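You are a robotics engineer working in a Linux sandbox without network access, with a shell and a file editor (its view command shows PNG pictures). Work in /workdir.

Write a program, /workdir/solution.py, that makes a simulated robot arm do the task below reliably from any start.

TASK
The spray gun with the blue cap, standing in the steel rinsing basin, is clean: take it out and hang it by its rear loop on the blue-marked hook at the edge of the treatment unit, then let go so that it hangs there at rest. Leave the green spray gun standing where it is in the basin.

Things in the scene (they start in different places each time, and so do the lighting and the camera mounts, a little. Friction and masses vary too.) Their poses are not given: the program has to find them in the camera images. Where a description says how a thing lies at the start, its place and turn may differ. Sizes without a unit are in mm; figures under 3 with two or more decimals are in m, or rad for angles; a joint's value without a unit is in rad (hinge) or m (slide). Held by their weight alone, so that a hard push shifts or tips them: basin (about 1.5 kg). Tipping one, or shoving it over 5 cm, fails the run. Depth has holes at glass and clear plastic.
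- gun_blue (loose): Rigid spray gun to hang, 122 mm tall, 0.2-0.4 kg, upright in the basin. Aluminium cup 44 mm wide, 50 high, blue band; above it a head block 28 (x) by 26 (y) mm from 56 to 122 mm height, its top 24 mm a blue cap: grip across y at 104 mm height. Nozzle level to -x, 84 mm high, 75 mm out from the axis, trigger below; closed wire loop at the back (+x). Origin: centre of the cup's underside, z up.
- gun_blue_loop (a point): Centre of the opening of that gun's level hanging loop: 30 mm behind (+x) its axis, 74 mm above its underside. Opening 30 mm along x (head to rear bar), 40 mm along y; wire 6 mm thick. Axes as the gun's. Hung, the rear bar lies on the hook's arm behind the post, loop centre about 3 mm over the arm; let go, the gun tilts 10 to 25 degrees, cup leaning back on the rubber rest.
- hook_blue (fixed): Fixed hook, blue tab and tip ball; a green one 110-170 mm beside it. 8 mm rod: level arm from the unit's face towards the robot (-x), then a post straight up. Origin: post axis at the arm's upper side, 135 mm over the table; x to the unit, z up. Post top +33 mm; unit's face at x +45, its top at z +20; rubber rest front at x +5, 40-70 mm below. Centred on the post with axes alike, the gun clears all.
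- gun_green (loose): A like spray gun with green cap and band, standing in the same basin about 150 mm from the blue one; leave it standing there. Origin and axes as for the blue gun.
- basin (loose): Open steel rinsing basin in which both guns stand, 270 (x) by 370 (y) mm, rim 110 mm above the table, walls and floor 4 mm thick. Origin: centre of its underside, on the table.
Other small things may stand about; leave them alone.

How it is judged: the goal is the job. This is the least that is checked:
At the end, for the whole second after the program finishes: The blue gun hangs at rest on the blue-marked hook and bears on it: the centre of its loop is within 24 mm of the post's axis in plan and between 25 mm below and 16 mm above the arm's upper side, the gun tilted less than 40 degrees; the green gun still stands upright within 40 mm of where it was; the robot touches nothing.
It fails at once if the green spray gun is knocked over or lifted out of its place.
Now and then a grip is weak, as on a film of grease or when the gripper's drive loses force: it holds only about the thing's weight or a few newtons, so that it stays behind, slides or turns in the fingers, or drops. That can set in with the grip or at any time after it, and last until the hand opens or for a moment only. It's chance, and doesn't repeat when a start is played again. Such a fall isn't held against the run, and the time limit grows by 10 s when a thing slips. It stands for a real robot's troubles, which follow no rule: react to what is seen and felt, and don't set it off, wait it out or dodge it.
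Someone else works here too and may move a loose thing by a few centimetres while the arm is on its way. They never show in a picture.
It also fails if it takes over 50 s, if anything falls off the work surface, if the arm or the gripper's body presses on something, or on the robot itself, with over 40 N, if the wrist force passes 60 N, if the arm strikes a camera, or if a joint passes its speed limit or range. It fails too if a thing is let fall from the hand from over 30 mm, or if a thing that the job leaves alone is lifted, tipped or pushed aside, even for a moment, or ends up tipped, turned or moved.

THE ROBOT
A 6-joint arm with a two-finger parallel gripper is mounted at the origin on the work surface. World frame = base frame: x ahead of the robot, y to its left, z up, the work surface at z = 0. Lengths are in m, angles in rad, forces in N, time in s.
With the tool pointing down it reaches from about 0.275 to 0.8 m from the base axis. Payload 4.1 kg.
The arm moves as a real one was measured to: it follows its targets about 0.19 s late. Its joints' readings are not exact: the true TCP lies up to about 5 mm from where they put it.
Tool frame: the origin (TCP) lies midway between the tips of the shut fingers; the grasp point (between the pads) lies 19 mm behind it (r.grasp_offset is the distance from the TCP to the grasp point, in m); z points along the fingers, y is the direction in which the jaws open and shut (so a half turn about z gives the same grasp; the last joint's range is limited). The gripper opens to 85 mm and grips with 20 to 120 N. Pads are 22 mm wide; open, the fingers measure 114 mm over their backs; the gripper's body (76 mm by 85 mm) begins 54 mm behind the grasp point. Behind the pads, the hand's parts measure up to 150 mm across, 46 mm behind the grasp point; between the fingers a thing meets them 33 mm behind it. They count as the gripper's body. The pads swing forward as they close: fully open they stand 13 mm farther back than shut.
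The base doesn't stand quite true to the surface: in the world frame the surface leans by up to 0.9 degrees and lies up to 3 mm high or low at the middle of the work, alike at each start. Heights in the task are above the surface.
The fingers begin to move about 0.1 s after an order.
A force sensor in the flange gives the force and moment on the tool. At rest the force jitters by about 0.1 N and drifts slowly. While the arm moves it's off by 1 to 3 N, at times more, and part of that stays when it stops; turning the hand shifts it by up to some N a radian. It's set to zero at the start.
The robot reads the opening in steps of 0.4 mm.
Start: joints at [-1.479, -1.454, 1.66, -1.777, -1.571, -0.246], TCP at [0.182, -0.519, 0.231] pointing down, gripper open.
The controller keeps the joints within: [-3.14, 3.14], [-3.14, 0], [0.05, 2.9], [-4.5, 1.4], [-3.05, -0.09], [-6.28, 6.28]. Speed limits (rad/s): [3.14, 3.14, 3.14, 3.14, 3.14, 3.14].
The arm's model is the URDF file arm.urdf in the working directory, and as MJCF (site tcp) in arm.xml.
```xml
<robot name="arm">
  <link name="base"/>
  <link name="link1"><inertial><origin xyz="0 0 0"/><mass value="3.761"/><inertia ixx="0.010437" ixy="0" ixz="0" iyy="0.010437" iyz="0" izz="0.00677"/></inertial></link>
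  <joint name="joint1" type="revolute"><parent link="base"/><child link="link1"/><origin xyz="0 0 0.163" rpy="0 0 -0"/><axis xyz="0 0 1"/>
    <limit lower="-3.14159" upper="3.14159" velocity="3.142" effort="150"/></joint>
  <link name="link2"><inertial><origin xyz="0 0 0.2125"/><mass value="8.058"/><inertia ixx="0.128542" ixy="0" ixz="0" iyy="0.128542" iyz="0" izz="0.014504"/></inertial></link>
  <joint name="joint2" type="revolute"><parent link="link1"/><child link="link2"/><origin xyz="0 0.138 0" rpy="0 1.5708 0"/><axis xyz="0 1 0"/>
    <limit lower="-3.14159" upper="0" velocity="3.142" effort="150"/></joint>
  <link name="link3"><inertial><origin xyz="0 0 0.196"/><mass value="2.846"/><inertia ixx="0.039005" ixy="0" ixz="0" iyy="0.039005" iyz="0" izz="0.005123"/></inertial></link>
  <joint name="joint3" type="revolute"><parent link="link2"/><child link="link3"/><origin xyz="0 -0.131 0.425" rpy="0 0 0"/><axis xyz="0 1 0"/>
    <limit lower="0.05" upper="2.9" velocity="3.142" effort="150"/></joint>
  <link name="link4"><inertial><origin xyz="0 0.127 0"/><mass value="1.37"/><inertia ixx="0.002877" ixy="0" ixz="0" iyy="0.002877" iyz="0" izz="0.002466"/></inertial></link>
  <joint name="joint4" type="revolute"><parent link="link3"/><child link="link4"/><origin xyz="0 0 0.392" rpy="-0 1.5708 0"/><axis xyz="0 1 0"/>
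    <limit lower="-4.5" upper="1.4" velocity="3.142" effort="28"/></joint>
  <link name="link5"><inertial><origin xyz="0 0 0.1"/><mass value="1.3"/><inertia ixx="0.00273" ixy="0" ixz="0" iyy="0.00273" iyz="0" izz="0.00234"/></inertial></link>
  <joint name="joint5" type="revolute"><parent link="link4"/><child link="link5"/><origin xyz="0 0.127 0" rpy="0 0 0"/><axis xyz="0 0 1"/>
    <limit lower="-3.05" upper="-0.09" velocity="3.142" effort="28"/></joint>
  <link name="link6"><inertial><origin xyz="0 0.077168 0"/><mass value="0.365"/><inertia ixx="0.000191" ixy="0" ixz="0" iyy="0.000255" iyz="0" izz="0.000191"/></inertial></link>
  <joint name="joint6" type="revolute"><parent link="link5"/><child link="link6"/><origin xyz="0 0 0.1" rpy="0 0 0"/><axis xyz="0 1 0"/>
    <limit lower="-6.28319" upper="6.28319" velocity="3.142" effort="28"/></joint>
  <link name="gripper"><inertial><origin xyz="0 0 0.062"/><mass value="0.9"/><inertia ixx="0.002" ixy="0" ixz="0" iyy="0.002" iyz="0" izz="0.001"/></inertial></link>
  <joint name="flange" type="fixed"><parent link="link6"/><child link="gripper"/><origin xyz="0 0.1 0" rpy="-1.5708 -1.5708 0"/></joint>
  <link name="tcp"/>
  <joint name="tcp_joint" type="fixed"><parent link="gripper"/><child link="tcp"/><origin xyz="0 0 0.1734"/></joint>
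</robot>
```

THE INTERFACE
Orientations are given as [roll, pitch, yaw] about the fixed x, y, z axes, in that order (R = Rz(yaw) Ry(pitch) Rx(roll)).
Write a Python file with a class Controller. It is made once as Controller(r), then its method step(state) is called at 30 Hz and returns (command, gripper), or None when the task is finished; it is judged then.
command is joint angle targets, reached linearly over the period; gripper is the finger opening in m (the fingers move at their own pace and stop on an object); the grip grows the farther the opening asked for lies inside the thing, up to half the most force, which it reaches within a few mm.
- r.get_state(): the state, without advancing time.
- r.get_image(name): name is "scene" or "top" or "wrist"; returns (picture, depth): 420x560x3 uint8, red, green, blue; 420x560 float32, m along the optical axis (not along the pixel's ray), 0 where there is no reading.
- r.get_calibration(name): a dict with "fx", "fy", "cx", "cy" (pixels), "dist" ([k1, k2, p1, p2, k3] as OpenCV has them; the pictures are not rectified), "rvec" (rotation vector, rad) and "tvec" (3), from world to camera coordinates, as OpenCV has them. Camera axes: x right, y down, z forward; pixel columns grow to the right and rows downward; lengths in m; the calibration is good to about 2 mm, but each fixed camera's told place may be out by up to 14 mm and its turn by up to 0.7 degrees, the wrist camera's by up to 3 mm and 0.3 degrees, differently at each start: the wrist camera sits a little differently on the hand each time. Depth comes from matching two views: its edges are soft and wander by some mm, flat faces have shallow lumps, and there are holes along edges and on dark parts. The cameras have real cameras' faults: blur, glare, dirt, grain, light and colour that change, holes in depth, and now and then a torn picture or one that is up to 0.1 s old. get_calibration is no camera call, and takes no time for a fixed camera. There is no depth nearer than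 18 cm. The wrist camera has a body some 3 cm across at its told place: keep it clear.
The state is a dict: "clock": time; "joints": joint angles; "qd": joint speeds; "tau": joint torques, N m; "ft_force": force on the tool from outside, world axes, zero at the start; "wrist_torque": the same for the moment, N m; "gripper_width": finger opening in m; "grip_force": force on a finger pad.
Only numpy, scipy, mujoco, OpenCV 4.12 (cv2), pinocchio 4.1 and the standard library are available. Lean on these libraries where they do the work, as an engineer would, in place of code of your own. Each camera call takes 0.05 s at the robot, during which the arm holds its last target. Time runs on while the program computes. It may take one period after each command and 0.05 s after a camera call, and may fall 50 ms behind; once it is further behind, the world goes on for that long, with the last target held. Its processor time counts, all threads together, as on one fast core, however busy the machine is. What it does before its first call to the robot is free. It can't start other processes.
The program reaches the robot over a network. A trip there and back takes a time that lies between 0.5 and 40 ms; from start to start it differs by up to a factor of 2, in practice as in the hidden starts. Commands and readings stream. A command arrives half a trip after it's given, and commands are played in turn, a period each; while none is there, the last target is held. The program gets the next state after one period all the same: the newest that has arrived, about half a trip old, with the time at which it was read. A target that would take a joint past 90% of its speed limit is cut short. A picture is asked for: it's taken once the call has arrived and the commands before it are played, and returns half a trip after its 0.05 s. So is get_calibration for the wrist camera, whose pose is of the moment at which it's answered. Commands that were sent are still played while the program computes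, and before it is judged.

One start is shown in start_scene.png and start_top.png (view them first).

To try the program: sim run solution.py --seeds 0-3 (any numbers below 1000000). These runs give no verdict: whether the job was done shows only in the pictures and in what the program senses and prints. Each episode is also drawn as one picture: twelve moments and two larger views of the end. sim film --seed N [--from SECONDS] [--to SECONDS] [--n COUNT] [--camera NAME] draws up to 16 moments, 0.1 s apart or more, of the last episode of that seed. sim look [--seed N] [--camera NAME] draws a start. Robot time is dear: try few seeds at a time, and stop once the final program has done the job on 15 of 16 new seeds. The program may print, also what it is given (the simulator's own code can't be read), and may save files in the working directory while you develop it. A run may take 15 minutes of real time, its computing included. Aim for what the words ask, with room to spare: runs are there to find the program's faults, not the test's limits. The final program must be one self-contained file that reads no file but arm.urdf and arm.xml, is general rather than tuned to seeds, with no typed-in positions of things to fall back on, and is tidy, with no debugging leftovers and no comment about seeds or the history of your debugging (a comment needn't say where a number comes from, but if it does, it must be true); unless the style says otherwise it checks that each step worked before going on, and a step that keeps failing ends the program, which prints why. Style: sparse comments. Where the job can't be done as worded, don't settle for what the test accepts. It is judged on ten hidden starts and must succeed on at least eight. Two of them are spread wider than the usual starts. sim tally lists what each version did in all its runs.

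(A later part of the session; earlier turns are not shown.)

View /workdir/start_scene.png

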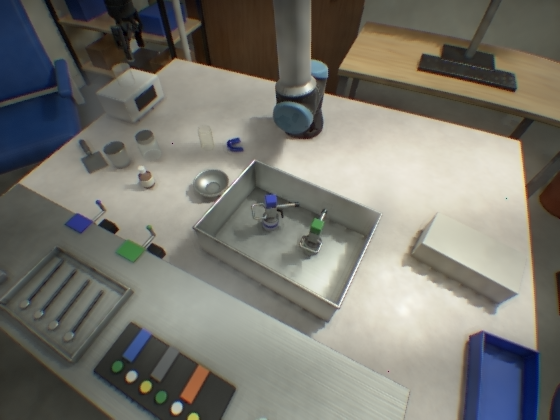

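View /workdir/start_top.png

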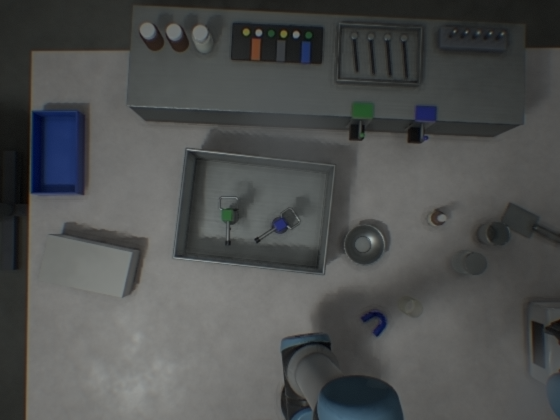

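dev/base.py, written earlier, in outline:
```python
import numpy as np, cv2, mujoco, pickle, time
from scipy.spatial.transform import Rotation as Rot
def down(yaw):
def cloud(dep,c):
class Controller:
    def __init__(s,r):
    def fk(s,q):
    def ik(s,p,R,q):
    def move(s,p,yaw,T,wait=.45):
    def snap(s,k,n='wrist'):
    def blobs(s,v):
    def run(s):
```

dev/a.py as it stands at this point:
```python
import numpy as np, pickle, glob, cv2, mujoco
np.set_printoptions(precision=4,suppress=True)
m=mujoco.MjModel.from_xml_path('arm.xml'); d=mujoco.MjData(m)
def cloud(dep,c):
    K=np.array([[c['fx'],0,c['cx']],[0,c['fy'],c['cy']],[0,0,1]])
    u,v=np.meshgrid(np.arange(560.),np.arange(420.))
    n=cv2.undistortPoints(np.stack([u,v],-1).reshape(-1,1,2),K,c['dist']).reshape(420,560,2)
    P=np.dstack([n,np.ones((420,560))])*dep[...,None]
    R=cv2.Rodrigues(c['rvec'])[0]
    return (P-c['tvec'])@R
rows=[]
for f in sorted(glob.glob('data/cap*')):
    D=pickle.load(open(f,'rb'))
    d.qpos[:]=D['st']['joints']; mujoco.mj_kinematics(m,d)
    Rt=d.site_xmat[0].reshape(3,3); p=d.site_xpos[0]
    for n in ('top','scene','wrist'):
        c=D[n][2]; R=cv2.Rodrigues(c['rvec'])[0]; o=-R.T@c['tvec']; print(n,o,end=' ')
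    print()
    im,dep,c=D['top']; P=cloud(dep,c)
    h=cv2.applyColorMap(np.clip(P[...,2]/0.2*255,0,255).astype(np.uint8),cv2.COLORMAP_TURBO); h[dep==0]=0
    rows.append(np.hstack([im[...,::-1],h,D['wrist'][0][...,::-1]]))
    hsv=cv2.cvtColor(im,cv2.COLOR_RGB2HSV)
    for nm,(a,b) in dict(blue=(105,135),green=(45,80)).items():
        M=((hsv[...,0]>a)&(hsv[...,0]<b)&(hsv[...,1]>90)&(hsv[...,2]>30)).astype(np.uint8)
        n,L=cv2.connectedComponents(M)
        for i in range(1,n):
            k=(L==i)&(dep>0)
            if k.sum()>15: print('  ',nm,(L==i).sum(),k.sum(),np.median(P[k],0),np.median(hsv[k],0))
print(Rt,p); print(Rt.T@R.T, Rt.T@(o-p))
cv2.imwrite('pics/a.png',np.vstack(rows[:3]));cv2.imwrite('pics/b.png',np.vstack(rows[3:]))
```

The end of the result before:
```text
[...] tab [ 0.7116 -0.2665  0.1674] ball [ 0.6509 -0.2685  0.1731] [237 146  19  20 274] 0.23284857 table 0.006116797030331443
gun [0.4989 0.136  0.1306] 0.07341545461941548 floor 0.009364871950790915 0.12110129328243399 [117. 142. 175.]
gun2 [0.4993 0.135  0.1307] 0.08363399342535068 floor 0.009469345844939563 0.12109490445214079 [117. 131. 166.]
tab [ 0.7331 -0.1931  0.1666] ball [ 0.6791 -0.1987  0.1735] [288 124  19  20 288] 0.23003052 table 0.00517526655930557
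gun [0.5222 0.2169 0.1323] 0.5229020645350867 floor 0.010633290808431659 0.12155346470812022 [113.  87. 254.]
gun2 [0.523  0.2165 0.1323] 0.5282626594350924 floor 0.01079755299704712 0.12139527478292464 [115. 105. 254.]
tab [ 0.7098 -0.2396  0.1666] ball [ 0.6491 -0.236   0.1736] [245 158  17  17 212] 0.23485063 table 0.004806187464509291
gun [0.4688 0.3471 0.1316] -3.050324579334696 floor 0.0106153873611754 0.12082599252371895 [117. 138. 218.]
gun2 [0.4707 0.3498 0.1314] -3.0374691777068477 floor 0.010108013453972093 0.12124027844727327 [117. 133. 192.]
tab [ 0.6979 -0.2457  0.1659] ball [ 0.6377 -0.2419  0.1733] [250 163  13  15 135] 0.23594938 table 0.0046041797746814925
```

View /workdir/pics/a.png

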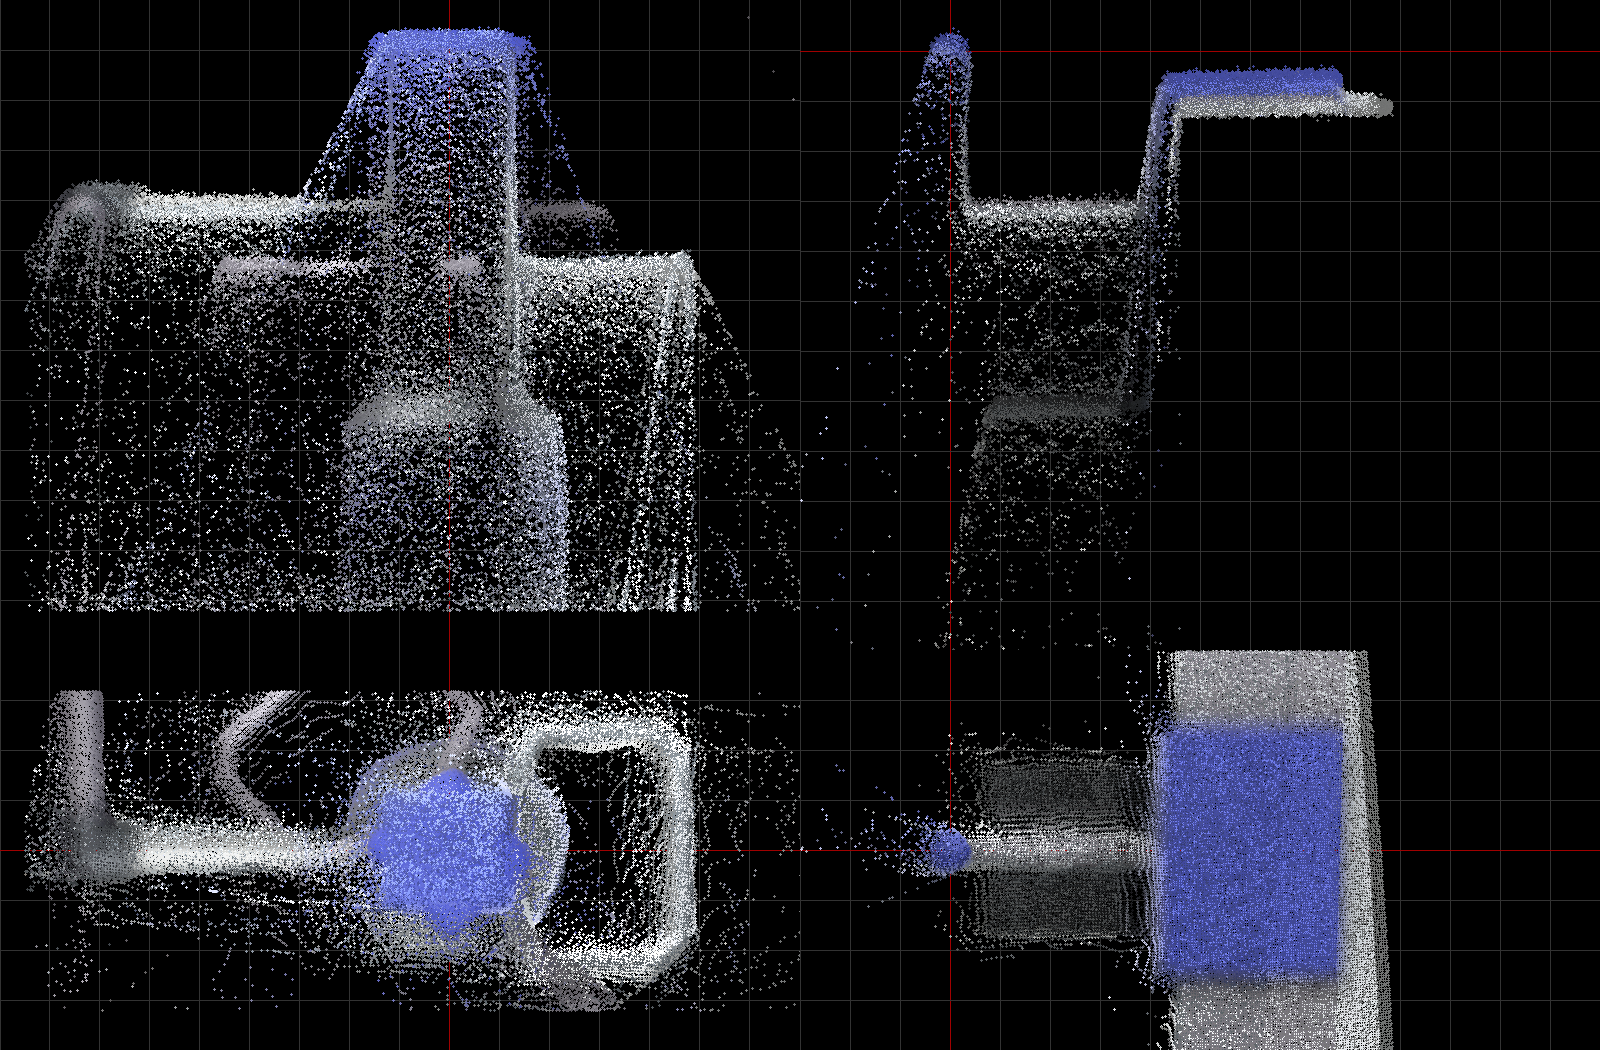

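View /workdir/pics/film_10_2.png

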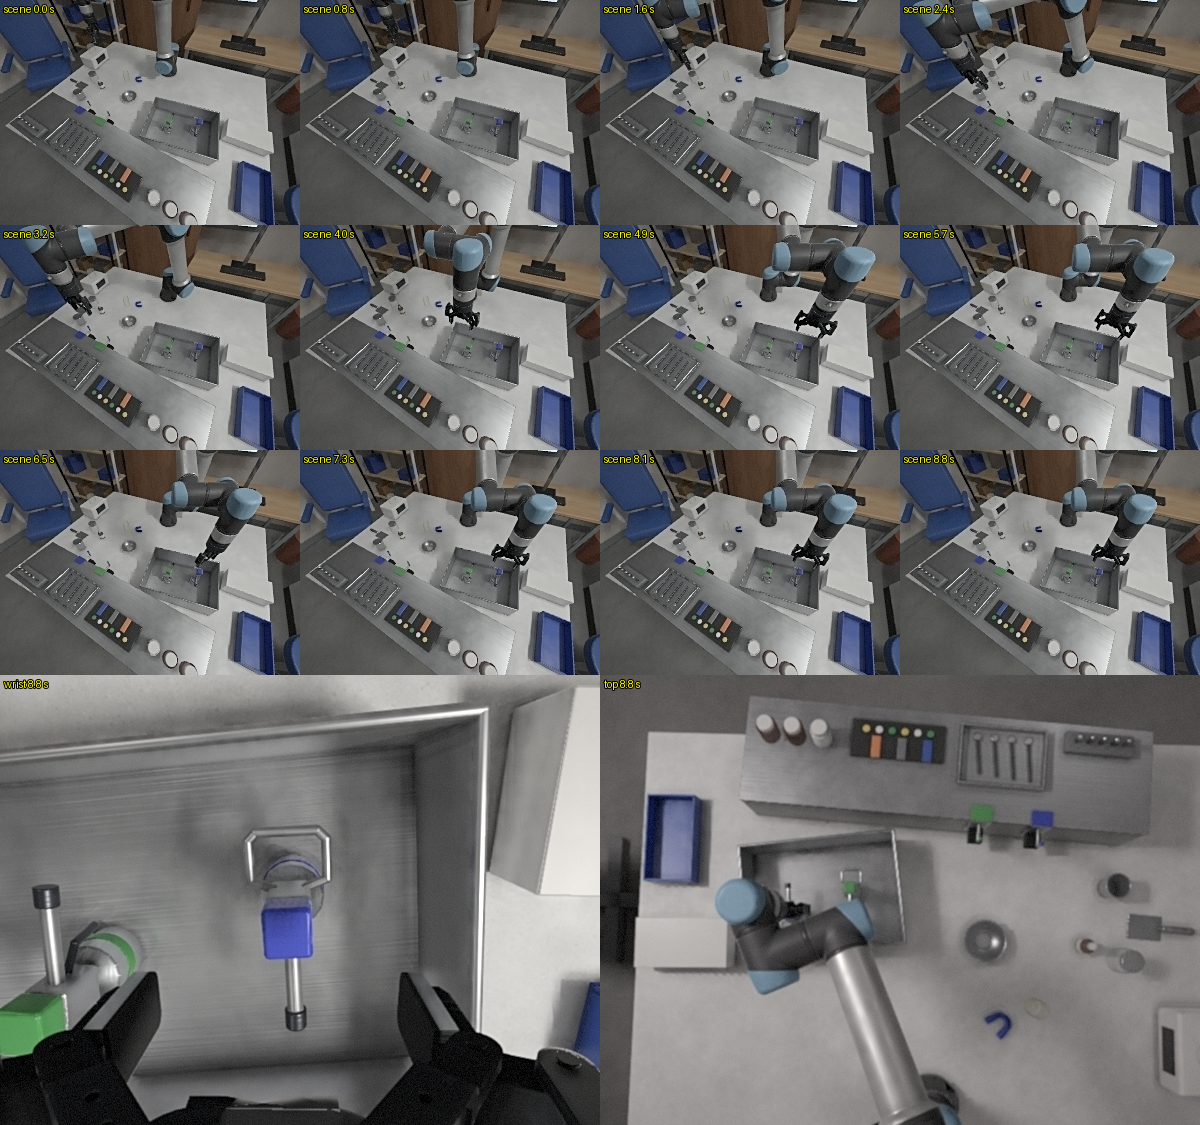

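```bash
cd /workdir; cat > dev/d.py <<'E'
import sys; sys.path.insert(0,'dev')
from base import *; import glob
np.set_printoptions(precision=2,suppress=True,linewidth=200)
C=Controller(None)
D,log=pickle.load(open(sorted(glob.glob('data/w_*'))[-1],'rb'))
for st,q in log[40:150:3]:
    print('%.2f'%st['clock'],(C.fk(st['joints'])[0]-C.fk(q)[0])*1000,'%.3f'%abs(st['qd']).max(),st['ft_force'],st['wrist_torque'])
E
python dev/d.py
```

```text
1.54 [-87.29 -56.6   -5.34] 0.815 [-0.14  1.68 -1.72] [ 0.   -0.04 -0.01]
1.64 [-77.69 -50.52  -4.63] 0.727 [ 1.26  0.87 -0.47] [ 0.03 -0.06 -0.01]
1.74 [-65.5  -42.67  -3.82] 0.618 [-0.03  0.5  -0.47] [ 0.07 -0.09  0.  ]
1.84 [-51.63 -33.64  -2.96] 0.562 [ 1.75  1.97 -0.78] [ 0.05 -0.1   0.  ]
1.94 [-37.2  -24.21  -2.14] 0.484 [-1.06  2.17 -0.29] [ 0.06 -0.11 -0.01]
2.04 [-23.59 -15.33  -1.38] 0.370 [ 0.27  1.15 -0.12] [ 0.09 -0.11 -0.  ]
2.14 [-12.42  -8.05  -0.78] 0.243 [-0.06  2.01  0.12] [ 0.06 -0.11 -0.02]
2.24 [-5.32 -3.41 -0.32] 0.128 [-1.2   2.92  0.18] [ 0.03 -0.08 -0.01]
2.34 [-2.01 -1.27 -0.19] 0.054 [-0.67  2.08  0.36] [ 0.01 -0.04 -0.02]
2.44 [-0.73 -0.44 -0.09] 0.021 [-0.68  1.51  0.06] [ 0.   -0.02 -0.  ]
2.54 [-0.25 -0.16 -0.03] 0.006 [-0.45  1.86 -0.72] [ 0.02 -0.02 -0.01]
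2.64 [-0.08 -0.09 -0.01] 0.002 [-0.42  1.71 -0.58] [ 0.01 -0.01 -0.01]
2.84 [ 0.52 -2.15  0.08] 0.001 [-0.28  1.63 -0.5 ] [ 0.01  0.   -0.01]
2.94 [  2.51 -10.28   0.33] 0.020 [-0.4   1.53 -0.75] [-0.04 -0.01 -0.01]
3.04 [  6.17 -25.41   0.73] 0.095 [ 0.02  0.4  -0.04] [-0.06 -0.04 -0.01]
3.14 [ 11.26 -45.93   1.43] 0.232 [ 0.45  0.29 -0.09] [-0.13 -0.03 -0.  ]
3.24 [ 17.08 -69.05   2.21] 0.392 [ 0.59 -0.53 -0.35] [-0.16 -0.04 -0.  ]
3.34 [ 23.1  -92.03   3.1 ] 0.537 [ 1.67 -0.04  0.95] [-0.17 -0.04 -0.  ]
3.44 [  28.73 -112.46    3.98] 0.628 [-0.74  0.83  0.6 ] [-0.15 -0.04 -0.02]
3.54 [  33.45 -128.43    4.7 ] 0.661 [1.84 1.56 0.23] [-0.13 -0.05 -0.  ]
3.64 [  36.81 -138.62    5.16] 0.822 [-0.6  -0.66  1.34] [-0.11 -0.04 -0.  ]
3.74 [  38.46 -142.31    5.28] 0.960 [-0.35  0.42  0.36] [-0.05 -0.01 -0.03]
3.84 [  38.21 -139.3     5.09] 1.050 [-0.79  1.82  1.68] [-0.   -0.01 -0.01]
3.94 [  36.   -129.85    4.66] 1.073 [1.23 3.01 0.09] [ 0.06  0.   -0.01]
4.04 [  32.03 -114.65    4.11] 1.020 [ 2.27  1.48 -0.59] [0.08 0.01 0.  ]
4.14 [ 26.59 -94.82   3.38] 0.901 [-1.39  2.29 -0.  ] [ 0.12  0.02 -0.02]
4.24 [ 20.23 -72.08   2.62] 0.735 [-0.44  2.39 -0.04] [ 0.15  0.04 -0.02]
4.34 [ 13.67 -48.77   1.79] 0.547 [0.08 3.2  0.31] [0.16 0.04 0.  ]
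4.44 [  7.81 -27.83   1.02] 0.362 [-0.28  3.18  0.19] [0.16 0.05 0.  ]
4.54 [  3.57 -12.74   0.45] 0.202 [-1.03  2.35  0.88] [ 0.13  0.03 -0.  ]
4.64 [ 1.38 -4.97  0.17] 0.091 [0.11 1.86 0.35] [0.08 0.03 0.01]
4.74 [ 0.49 -1.81  0.04] 0.035 [0.47 1.7  0.06] [0.03 0.02 0.01]
4.84 [ 0.17 -0.64  0.01] 0.013 [ 0.6   2.   -0.15] [ 0.03  0.01 -0.  ]
4.94 [ 0.05 -0.22  0.  ] 0.005 [0.59 1.41 0.04] [0.01 0.01 0.02]
5.24 [ 0.02 -0.01  0.09] 0.001 [ 0.53  1.58 -0.26] [0.01 0.   0.01]
5.34 [0.14 0.   0.69] 0.020 [0.42 1.48 0.03] [ 0.02  0.01 -0.  ]
5.44 [0.41 0.   1.99] 0.152 [-0.09  2.07  0.35] [-0. -0.  0.]
```

```bash
cd /workdir; cat > solution.py <<'E'
"""Take the blue spray gun out of the basin and hang it on the blue hook."""
from dataclasses import dataclass

import cv2
import mujoco
import numpy as np
from scipy import ndimage
from scipy.interpolate import CubicSpline
from scipy.optimize import least_squares
from scipy.spatial import cKDTree
from scipy.spatial.transform import Rotation

cv2.setNumThreads(1)

DT = 1 / 30
UP = np.array([0.0, 0.0, 1.0])
Q_MIN = np.array([-3.14, -3.14, 0.05, -4.5, -3.05, -6.28]) + 0.05
Q_MAX = np.array([3.14, 0.0, 2.9, 1.4, -0.09, 6.28]) - 0.05
JOINT_SPEED = 2.2

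# Gun frame.
CAP = np.array([0.0, 0.0, 0.110])
GRIP = np.array([0.0, 0.0, 0.104])
LOOP = np.array([0.030, 0.0, 0.074])
GUN_HEIGHT = 0.122
HAND_ON_GUN = np.diag([1.0, -1.0, -1.0])  # wrist camera on the loop's side

# Heights over the table, then over the hook's arm.
ARM_HEIGHT = 0.135
BALL_Z, UNIT_Z, TAB_Z = 0.030, 0.020, 0.025

OPEN, APPROACH_OPENING = 0.085, 0.052


class Failure(Exception):
    """A step did not work."""


def turn(axis, angle):
    return Rotation.from_rotvec(np.asarray(axis, float) * angle).as_matrix()


def unit(v):
    return v / np.linalg.norm(v)


@dataclass
class Pose:
    p: np.ndarray
    R: np.ndarray

    def __matmul__(self, other):
        return Pose(self.p + self.R @ other.p, self.R @ other.R)

    def inv(self):
        return Pose(-self.R.T @ self.p, self.R.T)

    def apply(self, points):
        return points @ self.R.T + self.p

    def local(self, points):
        return (points - self.p) @ self.R

    def shifted(self, offset):
        return Pose(self.p + offset, self.R)

    def at_height(self, z):
        return Pose(np.r_[self.p[:2], z], self.R)

    @property
    def yaw(self):
        return np.arctan2(self.R[1, 0], self.R[0, 0])

    @property
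    def tilt(self):
        return np.arccos(np.clip(self.R[2, 2], -1, 1))


def hand_down(p, yaw):
    return Pose(np.array(p, float), turn(UP, yaw) @ HAND_ON_GUN)


class Arm:
    def __init__(self):
        self.model = mujoco.MjModel.from_xml_path("arm.xml")
        self.data = mujoco.MjData(self.model)

    def fk(self, q):
        self.data.qpos[:] = q
        mujoco.mj_kinematics(self.model, self.data)
        return Pose(self.data.site_xpos[0].copy(), self.data.site_xmat[0].reshape(3, 3).copy())

    def ik(self, goal, q):
        q, J = q.copy(), np.zeros((6, 6))
        for _ in range(30):
            now = self.fk(q)
            error = np.r_[goal.p - now.p, Rotation.from_matrix(goal.R @ now.R.T).as_rotvec()]
            if np.abs(error).max() < 2e-5:
                return q if np.all((q > Q_MIN) & (q < Q_MAX)) else None
            mujoco.mj_comPos(self.model, self.data)
            mujoco.mj_jacSite(self.model, self.data, J[:3], J[3:], 0)
            q += np.clip(np.linalg.solve(J.T @ J + 1e-5 * np.eye(6), J.T @ error), -0.4, 0.4)
        return None

    def line(self, q, goal):
        """Joint knots of a straight move, or None; turns the long way if the short way jams."""
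        start = self.fk(q)
        rotvec = Rotation.from_matrix(goal.R @ start.R.T).as_rotvec()
        angle = np.linalg.norm(rotvec)
        ways = [rotvec] + ([rotvec * (1 - 2 * np.pi / angle)] if angle > 2.0 else [])
        n = 3 + int(np.linalg.norm(goal.p - start.p) / 0.04 + angle / 0.25)
        paths = []
        for way in ways:
            knots = [q]
            for s in np.linspace(0, 1, n + 1)[1:]:
                pose = Pose(start.p + s * (goal.p - start.p), turn(way, s) @ start.R)
                knots.append(self.ik(pose, knots[-1]))
                if knots[-1] is None:
                    break
            else:
                paths.append(np.array(knots))
                if abs(knots[-1][5]) < 4.5:
                    return paths[-1]
        return paths[0] if paths else None


class View:
    """One picture with its depth as world points."""
    rays = {}

    def __init__(self, name, image, depth, cal):
        self.image, self.depth = image, depth
        self.K = np.array([[cal["fx"], 0, cal["cx"]], [0, cal["fy"], cal["cy"]], [0, 0, 1]])
        self.dist = np.asarray(cal["dist"], float)
        self.camera = Pose(np.ravel(cal["tvec"]), Rotation.from_rotvec(np.ravel(cal["rvec"])).as_matrix()).inv()
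        if name not in self.rays:
            pixels = np.indices(depth.shape)[::-1].reshape(2, -1).T
            self.rays[name] = self.undistort(pixels).reshape(*depth.shape, 3).astype(np.float32)
        self.points = self.camera.apply((self.rays[name] * depth[..., None]).reshape(-1, 3)).reshape(*depth.shape, 3)
        self.valid = depth > 0

        grey = np.median(image[::8, ::8].reshape(-1, 3), axis=0) + 1.0
        balanced = cv2.blur(image, (3, 3)) * (np.clip(grey.mean() / grey, 0.85, 1.15) / 255).astype(np.float32)
        self.hue, self.saturation, self.value = cv2.split(cv2.cvtColor(balanced, cv2.COLOR_RGB2HSV))

    def undistort(self, pixels):
        xy = cv2.undistortPoints(np.asarray(pixels, float).reshape(-1, 1, 2), self.K, self.dist)[:, 0]
        return np.c_[xy, np.ones(len(xy))]

    def project(self, points):
        """Pixels and depths of world points."""
        local = self.camera.local(np.reshape(points, (-1, 3)))
        xy = np.clip(local[:, :2] / np.maximum(local[:, 2:], 1e-3), -0.9, 0.9)
        r2 = (xy ** 2).sum(1, keepdims=True)
        xy = xy * (1 + self.dist[0] * r2 + self.dist[1] * r2 ** 2)
        return xy * np.diag(self.K)[:2] + self.K[:2, 2], local[:, 2]

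    def on_level(self, pixels, z):
        rays = self.undistort(pixels) @ self.camera.R.T
        return self.camera.p + rays * ((z - self.camera.p[2]) / rays[:, 2:])

    def sample(self, picture, pixels):
        u, v = np.round(pixels).astype(int).T
        inside = (u >= 0) & (u < picture.shape[1]) & (v >= 0) & (v < picture.shape[0])
        return np.where(inside, picture[v * inside, u * inside], 0)

    def blue(self, saturation=0.27):
        return (self.hue > 212) & (self.hue < 262) & (self.saturation > saturation) & (self.value > 0.1)

    def green(self):
        return (self.hue > 95) & (self.hue < 160) & (self.saturation > 0.25) & (self.value > 0.1)

    def blobs(self, mask, least):
        """(centre, area in m^2, pixels) of each patch that has depth, largest first."""
        labels, _ = ndimage.label(mask)
        found = []
        for i, box in enumerate(ndimage.find_objects(labels), 1):
            v, u = np.nonzero(labels[box] == i)
            v, u = v + box[0].start, u + box[1].start
            seen = self.valid[v, u]
            if len(v) >= least and seen.sum() >= least / 3:
                area = len(v) * (np.median(self.depth[v, u][seen]) / self.K[0, 0]) ** 2
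                found.append((np.median(self.points[v, u][seen], axis=0), area, np.c_[u, v]))
        return sorted(found, key=lambda blob: -blob[1])

    def solid_points(self, step=0.0025):
        """The points without the smear at depth edges, thinned to a grid."""
        window = np.ones((3, 3), np.uint8)
        near = cv2.erode(np.where(self.valid, self.depth, np.float32(9)), window)
        spread = cv2.dilate(self.depth, window) - near
        return thin(self.points[self.valid & (spread < 0.035 * self.depth)][::2], step)


def thin(points, step):
    cells = np.floor(points / step).astype(np.int64) @ [1 << 28, 1 << 14, 1]
    return points[np.unique(cells, return_index=True)[1]]


def gun_distance(points):
    """Signed distance from the gun's surface, in its frame."""
    x, y, z = points[..., 0], np.abs(points[..., 1]), points[..., 2]

    def solid(*gaps):
        return np.sqrt(sum(np.maximum(g, 0) ** 2 for g in gaps)) + np.minimum(np.maximum.reduce(gaps), 0)

    def wire(a, b):
        dx, dy = b[0] - a[0], b[1] - a[1]
        t = np.clip(((x - a[0]) * dx + (y - a[1]) * dy) / (dx * dx + dy * dy), 0, 1)
        return np.sqrt((x - a[0] - t * dx) ** 2 + (y - a[1] - t * dy) ** 2 + (z - LOOP[2]) ** 2) - 0.003

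    corners = [(0.013, 0.010), (0.018, 0.023), (0.042, 0.023), (0.048, 0.017), (0.048, 0.0)]
    off_nozzle = np.hypot(y, z - 0.084)
    return np.minimum.reduce([
        solid(np.hypot(x, y) - 0.022, np.abs(z - 0.025) - 0.025),
        solid(np.abs(x) - 0.014, y - 0.013, np.abs(z - 0.086) - 0.036),
        solid(off_nozzle - 0.005, np.abs(x + 0.040) - 0.030),
        solid(off_nozzle - 0.0065, np.abs(x + 0.069) - 0.006),
        *(wire(a, b) for a, b in zip(corners, corners[1:]))])


class GunFinder:
    """Fits the gun's shape to the depth around a blue patch."""
    LOW, STEP = np.array([-0.086, -0.036, -0.010]), 0.002

    def __init__(self):
        cells = np.moveaxis(np.indices((75, 37, 72)), 0, -1) * self.STEP + self.LOW
        self.grid = gun_distance(cells)
        self.skin = thin(cells[np.abs(self.grid) < 0.0012], 0.004)
        self.core = thin(cells[self.grid < -0.002], 0.007)
        self.upright = np.array([turn(UP, a) for a in np.radians(np.arange(0, 360, 5))])
        self.any_way = Rotation.random(2500, random_state=0).as_matrix()

    def lookup(self, local):
        cell = np.clip(np.round((local - self.LOW) / self.STEP).astype(int), 0, np.array(self.grid.shape) - 1)
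        return self.grid[cell[..., 0], cell[..., 1], cell[..., 2]]

    def refine(self, pose, points, upright):
        def moved(x):
            R = turn(np.r_[0, 0, x[3]] if upright else x[3:], 20.0) @ pose.R
            return Pose(pose.apply(CAP) + x[:3] - R @ CAP, R)

        for reach in (0.009, 0.004):
            near = points[np.abs(self.lookup(pose.local(points))) < reach]
            if len(near) < 30:
                break
            near = near[::1 + len(near) // 500]
            fit = least_squares(lambda x: gun_distance(moved(x).local(near)), np.zeros(4 if upright else 6),
                                loss="cauchy", f_scale=reach / 4, x_scale=0.003, max_nfev=8)
            pose = moved(fit.x)
        return pose

    def agreement(self, view, pose):
        """Share of the gun's visible body that the depth confirms, less the share it sees through."""
        pixels, depth = view.project(pose.apply(self.core))
        seen = view.sample(view.depth, pixels)
        through = (seen > depth + 0.008).sum()
        confirmed = ((seen > 0) & (np.abs(self.lookup(pose.local(view.sample3(pixels)))) < 0.004)).sum()
        return (confirmed - through) / len(self.core)

    def fit(self, view, points, patch, upright):
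        if upright:
            turns = self.upright
            top = view.points[patch[:, 1], patch[:, 0]][view.valid[patch[:, 1], patch[:, 0]]]
            top = top[np.abs(top[:, 2] - np.percentile(top[:, 2], 75)) < 0.003]
            cap = top.mean(0) - (GUN_HEIGHT - CAP[2]) * UP
        points = points[np.linalg.norm(points - cap, axis=1) < 0.13]
        few = points[::1 + len(points) // 900]
        support = np.exp(-(self.lookup((few - cap) @ turns + CAP) / 0.005) ** 2).sum(1)
        best = []
        for i in np.argsort(-support)[:60]:
            if len(best) < 3 and all(np.trace(turns[i].T @ R) < 2.75 for R in best):
                best.append(turns[i])
        poses = [self.refine(Pose(cap - R @ CAP, R), points, upright) for R in best]
        return max(((self.agreement(view, pose), pose) for pose in poses), key=lambda x: x[0])
E
cat > dev/e.py <<'E'
import sys; sys.path.insert(0,'.')
from solution import *; import glob,pickle,time
np.set_printoptions(precision=4,suppress=True)
View.sample3=lambda s,px: np.stack([s.sample(s.points[...,i],px) for i in range(3)],1)
t=time.time();F=GunFinder();print(time.time()-t,len(F.core),len(F.skin))
ims=[]
for f in sorted(glob.glob('data/w_*')):
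    D,log=pickle.load(open(f,'rb')); row=[]
    for k in ('top','gun','gun2'):
        t=time.time(); v=View('top' if k=='top' else 'wrist',*D[k][:3]); t1=time.time()
        b=[b for b in v.blobs(v.blue(),30) if .1<b[0][2]<.145 and b[0][0]>.3][0]
        P=v.solid_points(); P=P[P[:,2]>b[0][2]-.105]
        s,p=F.fit(v,P,b[2],True); print(k,s,p.p,p.yaw,b[1]*1e6,t1-t,time.time()-t1)
        im=v.image[...,::-1].copy()
        for u in v.project(p.apply(F.skin))[0]: cv2.circle(im,(int(u[0]),int(u[1])),0,(0,0,255))
        row.append(im)
    ims.append(np.hstack(row))
cv2.imwrite('pics/a.png',np.vstack(ims))
E
OMP_NUM_THREADS=1 python dev/e.py
```

View /workdir/pics/a.png

```text
0.11012005805969238 447 1696
top 0.6152125279642058 [0.4895 0.2722 0.0051] 1.1050310535546766 887.0809330936517 0.04388880729675293 0.11737513542175293
gun 0.9888143176733781 [0.4871 0.2852 0.0107] 1.0316851782087493 752.3264902219878 0.04852771759033203 0.11266851425170898
gun2 0.9843400447427293 [0.4883 0.2842 0.0106] 1.0344007184565056 785.0730233942952 0.00974893569946289 0.12493014335632324
top 0.5771812080536913 [ 0.4858  0.1507 -0.0044] 0.1680798630481706 907.8962488560713 0.009986400604248047 0.11364054679870605
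gun 0.9932885906040269 [0.4978 0.1358 0.0084] 0.07687004087042126 682.8274100060202 0.023359298706054688 0.12105393409729004
gun2 0.9865771812080537 [0.498  0.1357 0.0085] 0.08276504646477315 648.649471383521 0.009945869445800781 0.11230659484863281
top 0.5302013422818792 [0.5331 0.2187 0.007 ] 3.049651939578098 591.9696255754031 0.009894132614135742 0.11194443702697754
gun 0.9798657718120806 [0.5204 0.2179 0.0099] 0.5351980328176706 367.3638570432956 0.010794639587402344 0.1253504753112793
gun2 0.9776286353467561 [0.5219 0.2161 0.0102] 0.5293076528584946 596.9914754680207 0.009561777114868164 0.11653375625610352
top 0.7225950782997763 [0.482  0.3488 0.0178] -2.9378767174612173 828.1167554039329 0.021577119827270508 0.11865854263305664
gun 0.970917225950783 [0.4669 0.3475 0.0096] -3.072748993952076 722.4722342470665 0.009513616561889648 0.12605047225952148
gun2 0.9753914988814317 [0.473  0.3512 0.0093] -3.0583538691105594 646.7275596023052 0.010019779205322266 0.12368130683898926
```

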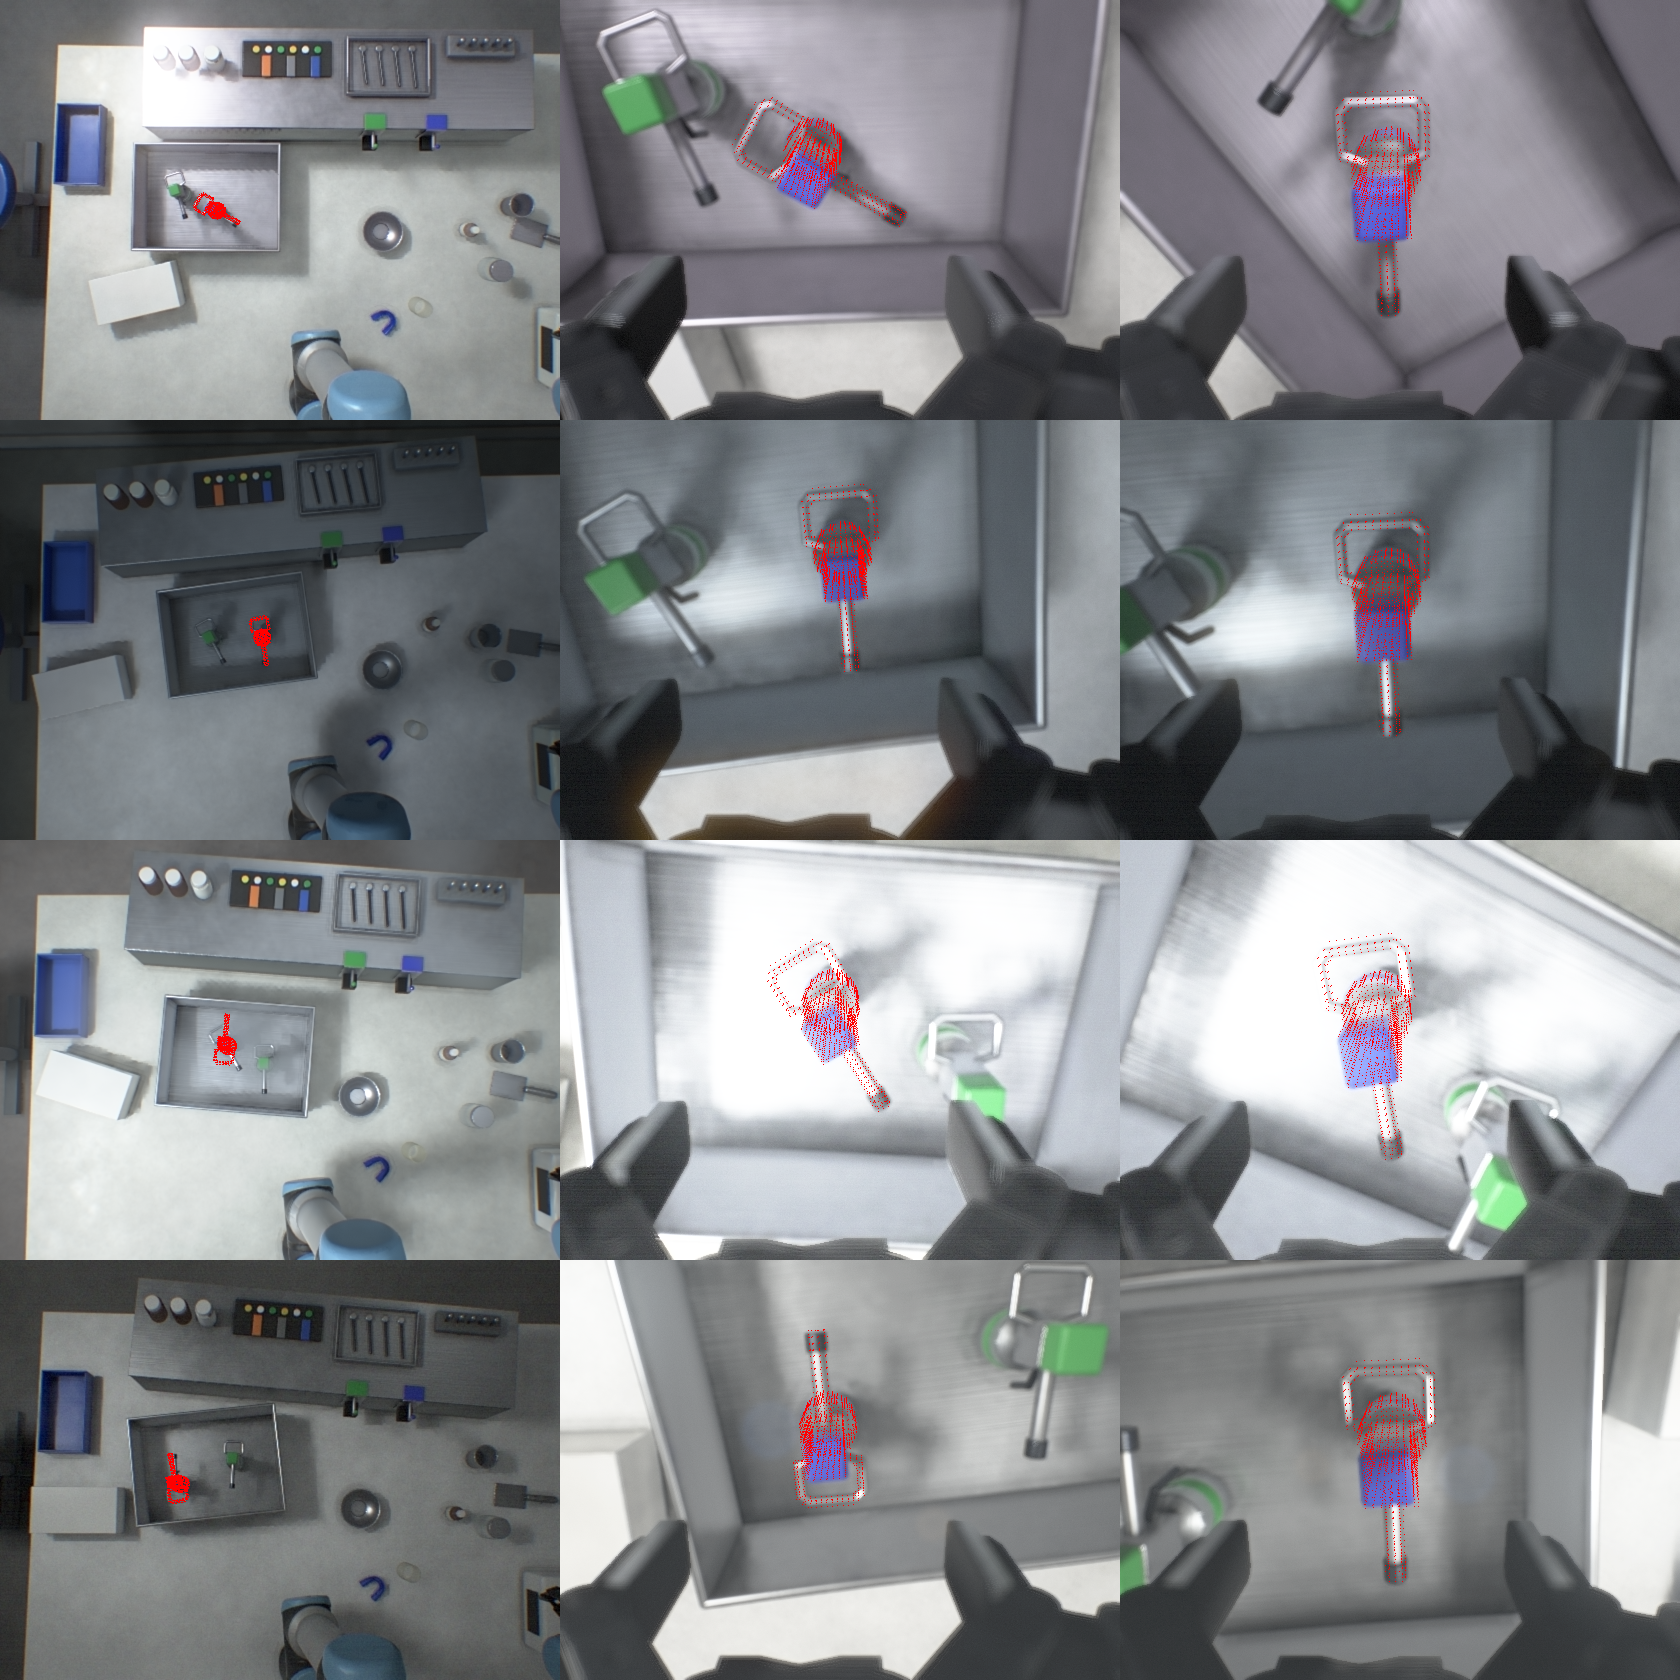

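```bash
cd /workdir; python - <<'E'
s=open('solution.py').read()
s=s.replace('''        return np.where(inside, picture[v * inside, u * inside], 0)''','''        return (picture[v * inside, u * inside].T * inside).T''')
s=s.replace("view.sample3(pixels)","view.sample(view.points, pixels)")
s+='''

def table_level(view):
    z = view.points[view.valid][::7, 2]
    return np.median(z[np.abs(z) < 0.035])


def find_tab(view, table):
    """Rough pose of the hook, from the blue tab at the unit's edge."""
    points = view.points[view.valid]
    for centre, area, _ in view.blobs(view.blue(), 25):
        if abs(centre[2] - table - ARM_HEIGHT - TAB_Z) > 0.025 or not 7e-4 < area < 4e-3:
            continue
        around = points[np.linalg.norm(points[:, :2] - centre[:2], axis=1) < 0.075] - centre
        top = around[np.abs(around[:, 2]) < 0.018, :2]
        if len(top) and np.linalg.norm(top.mean(0)) > 0.010 and np.linalg.norm(centre[:2]) < 0.9:
            inward = unit(np.r_[top.mean(0), 0])
            return Pose(centre - 0.06 * inward - TAB_Z * UP, turn(UP, np.arctan2(inward[1], inward[0])))
    return None


def find_cap(view, table):
    """Rough place of the standing gun's cap."""
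    for centre, area, _ in view.blobs(view.blue(), 15):
        if (abs(centre[2] - table - GUN_HEIGHT) < 0.024 and 2e-4 < area < 1.8e-3
                and 0.27 < np.linalg.norm(centre[:2]) < 0.82):
            return centre
    return None


def find_ball(view, expected, reach):
    """Centre of the hook's tip ball, taken to be at the expected height."""
    balls = []
    for saturation in (0.27, 0.17):
        count, _, stats, centres = cv2.connectedComponentsWithStats(view.blue(saturation).astype(np.uint8))
        size = 0.010 * view.K[0, 0] / view.project(expected)[1][0]
        for i in range(1, count):
            if stats[i, 4] > 0.25 * size ** 2 and stats[i, 2:4].max() < 1.5 * size:
                balls.append(view.on_level(centres[i], expected[2])[0])
        balls = [ball for ball in balls if np.linalg.norm(ball - expected) < reach]
        if balls:
            return min(balls, key=lambda ball: np.linalg.norm(ball - expected))
    return None


def find_hook(view, rough):
    """Pose of the hook: height and turn from the unit's top edge, place from the ball."""
    tabs = [centre for centre, area, _ in view.blobs(view.blue(), 400)
            if area > 7e-4 and np.linalg.norm(rough.local(centre) - [0.06, 0, TAB_Z]) < 0.05]
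    if not tabs:
        return None
    tab = tabs[0]
    local = (view.points[view.valid] - tab) @ rough.R
    top = local[(np.abs(local[:, 2] + TAB_Z - UNIT_Z) < 0.005) & (np.abs(local[:, 0]) < 0.06)]
    edge = []
    for y in np.r_[-0.10:-0.034:0.005, 0.035:0.101:0.005]:
        strip = np.sort(top[np.abs(top[:, 1] - y) < 0.0025, 0])
        if len(strip) > 60:
            edge.append((y, strip[10]))
    if len(edge) < 10:
        return None
    slope, offset = theilslopes(np.array(edge)[:, 1], np.array(edge)[:, 0], method="joint")[:2]
    R = rough.R @ turn(UP, -np.arctan(slope))
    face = tab + offset * rough.R[:, 0]
    ball = find_ball(view, face - 0.045 * R[:, 0] + (BALL_Z - TAB_Z) * UP, 0.012)
    return None if ball is None else Pose(ball - BALL_Z * UP, R)


class Controller:
    def __init__(self, r):
        self.arm, self.finder = Arm(), GunFinder()
        self.r = r
        self.opening = OPEN
        self.job = self.run()

    def step(self, state):
        self.state = state
        try:
            next(self.job)
        except StopIteration:
            return None
        except Failure as why:
            print(f"Giving up: {why}")
            return None
        return self.q, self.opening

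    def say(self, text):
        print(f"{self.state['clock']:5.1f} s  {text}")

    @property
    def hand(self):
        return self.arm.fk(self.state["joints"])

    def look(self, name="wrist"):
        return View(name, *self.r.get_image(name), self.r.get_calibration(name))

    def wait(self, seconds):
        for _ in range(round(seconds / DT)):
            yield

    def move(self, goal, speed=0.7, accel=2.0, guard=None, settle=True):
        """Straight move of the TCP. Returns True if the guard stopped it."""
        knots = self.arm.line(self.q, goal)
        if knots is None:
            raise Failure(f"cannot reach {goal.p.round(3)}")
        path = CubicSpline(np.linspace(0, 1, len(knots)), knots)
        length = np.linalg.norm(goal.p - self.arm.fk(self.q).p)
        sweep = np.abs(np.diff(knots, axis=0)).max() * (len(knots) - 1)
        seconds = max(0.2, 1.875 * length / speed, 1.875 * sweep / JOINT_SPEED,
                      np.sqrt(5.8 * max(length, 0.2 * sweep) / accel))
        n = int(np.ceil(seconds / DT))
        for i in range(1, n + 1 + 15 * settle):
            t = min(i / n, 1.0)
            self.q = path(t ** 3 * (10 - 15 * t + 6 * t * t))
            yield
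            if guard and guard():
                self.q = np.array(self.state["joints"])
                return True
            if i > n + 8 and np.abs(self.q - self.state["joints"]).max() < 3e-4:
                break
        return False

    def force(self, seconds=0.2):
        readings = []
        for _ in self.wait(seconds):
            yield
            readings.append(self.state["ft_force"])
        return np.mean(readings, axis=0)

    def force_guard(self, limit):
        rest = np.array(self.state["ft_force"])
        return lambda: np.linalg.norm(self.state["ft_force"] - rest) > limit

    def hand_on(self, gun):
        return gun @ Pose(GRIP - self.r.grasp_offset * UP, HAND_ON_GUN)

    def survey(self):
        rough = cap = None
        for name in ("top", "scene") * 3:
            view = self.look(name)
            table = table_level(view)
            rough = rough or find_tab(view, table)
            cap = find_cap(view, table) if cap is None else cap
            if rough and cap is not None:
                return rough, cap
            yield
        raise Failure("the fixed cameras do not show the blue hook and the blue gun")

    def measure_hook(self, rough):
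        for x, y in ((-0.035, 0), (-0.01, 0.03), (-0.05, -0.03)):
            yield from self.move(hand_down(rough.apply(np.array([x, y, 0.10])), rough.yaw))
            for _ in range(2):
                hook = find_hook(self.look(), rough)
                if hook:
                    return hook
                yield
        raise Failure("the wrist camera does not show the blue hook")

    def see_gun(self, near):
        view = self.look()
        points = view.solid_points()
        for centre, area, patch in view.blobs(view.blue(0.22), 100):
            if np.linalg.norm(centre - near) < 0.1 and abs(centre[2] - near[2]) < 0.03:
                score, gun = self.finder.fit(view, points[points[:, 2] > centre[2] - 0.105], patch, True)
                self.say(f"gun {score:.2f} {gun.p.round(4)} {gun.yaw:.3f}")
                return gun
        raise Failure("no gun")

    def run(self):
        self.q = np.array(self.state["joints"])
        rough, cap = yield from self.survey()
        hook = yield from self.measure_hook(rough)
        self.say(f"hook {hook.p.round(4)} {hook.yaw:.3f} rough {rough.p.round(4)} {rough.yaw:.3f}")
        yield from self.move(hand_down(cap + 0.11 * UP, hook.yaw))
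        gun = self.see_gun(cap)
        self.opening = APPROACH_OPENING
        yield from self.move(self.hand_on(gun).shifted(0.08 * UP))
        gun = self.see_gun(cap)
        grip = self.hand_on(gun)
        yield from self.move(grip.shifted(0.045 * UP), settle=False)
        hit = yield from self.move(grip, speed=0.1, guard=self.force_guard(8))
        self.look()
        self.opening = 0.0
        yield from self.wait(0.7)
        self.look()
        yield from self.move(grip.shifted(0.015 * UP))
        self.look()
        yield from self.move(grip.shifted(0.145 * UP), accel=1.2)
        self.look()
        seated = self.hand_on(hook @ Pose(np.array([-0.0035, 0, 0.003]) - LOOP, np.eye(3)))
        yield from self.move(seated.shifted(-0.035 * hook.R[:, 0]).at_height(grip.p[2] + 0.145), accel=1.2)
        self.look()
        yield from self.move(seated.shifted(0.045 * UP), accel=1.0)
        ball = find_ball(self.look(), hook.p + BALL_Z * UP, 0.012)
        self.say(f"ball {None if ball is None else (hook.local(ball) * 1000).round(1)}")
        hit = yield from self.move(seated.shifted(0.006 * UP), speed=0.06, guard=self.force_guard(5))
        hit2 = yield from self.move(seated.shifted(-0.006 * UP), speed=0.015, guard=self.force_guard(2.5))
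        self.say(f"{hit} {hit2} {(seated.local(self.hand.p) * 1000).round(1)}")
        yield from self.wait(0.4)
        self.look()
        self.opening = 0.06
        yield from self.wait(0.8)
        self.look()
        yield from self.move(seated.shifted(0.09 * UP))
        self.look()
'''
s=s.replace("from scipy.spatial.transform import Rotation\n","from scipy.spatial.transform import Rotation\nfrom scipy.stats import theilslopes\n")
open('solution.py','w').write(s)
E
cat > dev/logtail.py <<'E'

import pickle as _pk, time as _tm
_C=Controller
class Controller(_C):
    def __init__(s,r):
        super().__init__(r); s._log=[]; s._v=[]; s._id='%d'%(_tm.time()*1000%1e9)
    def look(s,name='wrist'):
        im,d=s.r.get_image(name); c=s.r.get_calibration(name); s._v.append((name,im,d,c,s.state)); return View(name,im,d,c)
    def step(s,st):
        try: o=super().step(st)
        except Exception:
            import traceback; print(traceback.format_exc()); o=None
        if o is not None: s._log.append((st,o[0].copy(),o[1]))
        if o is None:
            _pk.dump((s._v,s._log),open('data/r_%s.pkl'%s._id,'wb')); print('log',s._id)
        return o
E
cat > dev/go.sh <<'E'
cd /workdir; cat solution.py $2 dev/logtail.py > dev/run.py; sim run dev/run.py --seeds $1
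E
cat > dev/show.py <<'E'
import sys; sys.path.insert(0,'.')
from solution import *; import pickle
V,L=pickle.load(open('data/r_%s.pkl'%sys.argv[1],'rb'))
ims=[]
for n,im,d,c,st in V[int(sys.argv[2]) if len(sys.argv)>2 else 0:][:16]:
    im=im[...,::-1].copy(); cv2.putText(im,'%s %.1f'%(n,st['clock']),(5,20),0,.7,(0,255,255),2); ims.append(im)
while len(ims)%4: ims.append(ims[0]*0)
cv2.imwrite('pics/a.png',cv2.resize(np.vstack([np.hstack(ims[i:i+4]) for i in range(0,len(ims),4)]),None,fx=.85,fy=.85,interpolation=cv2.INTER_AREA))
E
cat > dev/tr.py <<'E'
import sys; sys.path.insert(0,'.')
from solution import *; import pickle
np.set_printoptions(precision=2,suppress=True,linewidth=200)
V,L=pickle.load(open('data/r_%s.pkl'%sys.argv[1],'rb')); A=Arm()
for st,q,w in L[::int(sys.argv[4])]:
    if float(sys.argv[2])<=st['clock']<=float(sys.argv[3]): print('%.2f'%st['clock'],(A.fk(st['joints']).p*1000).round(1),'F',st['ft_force'],'M',st['wrist_torque'],'w %.1f/%.0f g %.1f'%(st['gripper_width']*1000,w*1000,st['grip_force']))
E
sh dev/go.sh 0-3
```

```text
seed 0: ran (20.1 s, 0.15 s of it while the program computed)
  peaks (forces smoothed over 0.04 s; joint_speed as a share of its limit): {'wrist_N': 6.07, 'joint_speed': 0.48}
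  printed:
      2.0 s  hook [ 0.6485 -0.2358  0.1415] -0.062 rough [ 0.6557 -0.238   0.1364] -0.059
      3.9 s  gun 0.97 [0.5202 0.2181 0.0101] 0.537
      5.1 s  gun 0.98 [0.5215 0.2164 0.0103] 0.540
     13.3 s  ball [-0.8 -0.4 30. ]
     16.2 s  False True [-0.1 -0.1  0.9]
    log 215012809
seed 1: ran (20.78 s, 0.15 s of it while the program computed)
  peaks (forces smoothed over 0.04 s; joint_speed as a share of its limit): {'wrist_N': 5.22, 'joint_speed': 0.4}
  printed:
      3.2 s  hook [ 0.679  -0.1988  0.1416] 0.088 rough [ 0.669  -0.1869  0.1271] 0.102
      4.9 s  gun 0.98 [0.4976 0.1355 0.0084] 0.078
      6.0 s  gun 0.99 [0.498  0.1356 0.0083] 0.086
     14.0 s  ball [-1.1 -0.5 30. ]
     16.9 s  False True [-0.1 -0.1  1.3]
    log 215012825
seed 2: ran (24.1 s, 0.16 s of it while the program computed)
  peaks (forces smoothed over 0.04 s; joint_speed as a share of its limit): {'wrist_N': 5.85, 'joint_speed': 0.68}
  printed:
      2.0 s  hook [ 0.6371 -0.2417  0.1407] -0.051 rough [ 0.6463 -0.2439  0.1466] -0.023
      4.2 s  gun 0.96 [0.4669 0.3488 0.0103] -3.083
      7.5 s  gun 0.97 [0.4732 0.3495 0.0096] -3.036
     17.5 s  ball [-1.1 -0.4 30. ]
     20.3 s  False True [-0.1 -0.1 -0.5]
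    log 215012809
seed 3: ran (20.62 s, 0.24 s of it while the program computed)
  peaks (forces smoothed over 0.04 s; joint_speed as a share of its limit): {'wrist_N': 5.07, 'joint_speed': 0.6}
  printed:
      1.9 s  hook [ 0.6511 -0.2678  0.1422] 0.028 rough [ 0.6522 -0.2797  0.1391] 0.041
      4.0 s  gun 0.98 [0.487  0.2852 0.0107] 1.030
      5.6 s  gun 1.00 [0.4884 0.2843 0.0106] 1.042
     13.8 s  ball [-1.2 -0.6 30. ]
     16.7 s  False True [-0.1 -0.1  1. ]
    log 215012857
seed 0 drawn, picture: /workdir/pics/film_14_0.png
seed 1 drawn, picture: /workdir/pics/film_14_1.png
seed 2 drawn, picture: /workdir/pics/film_14_2.png
seed 3 drawn, picture: /workdir/pics/film_14_3.png
4 run
```

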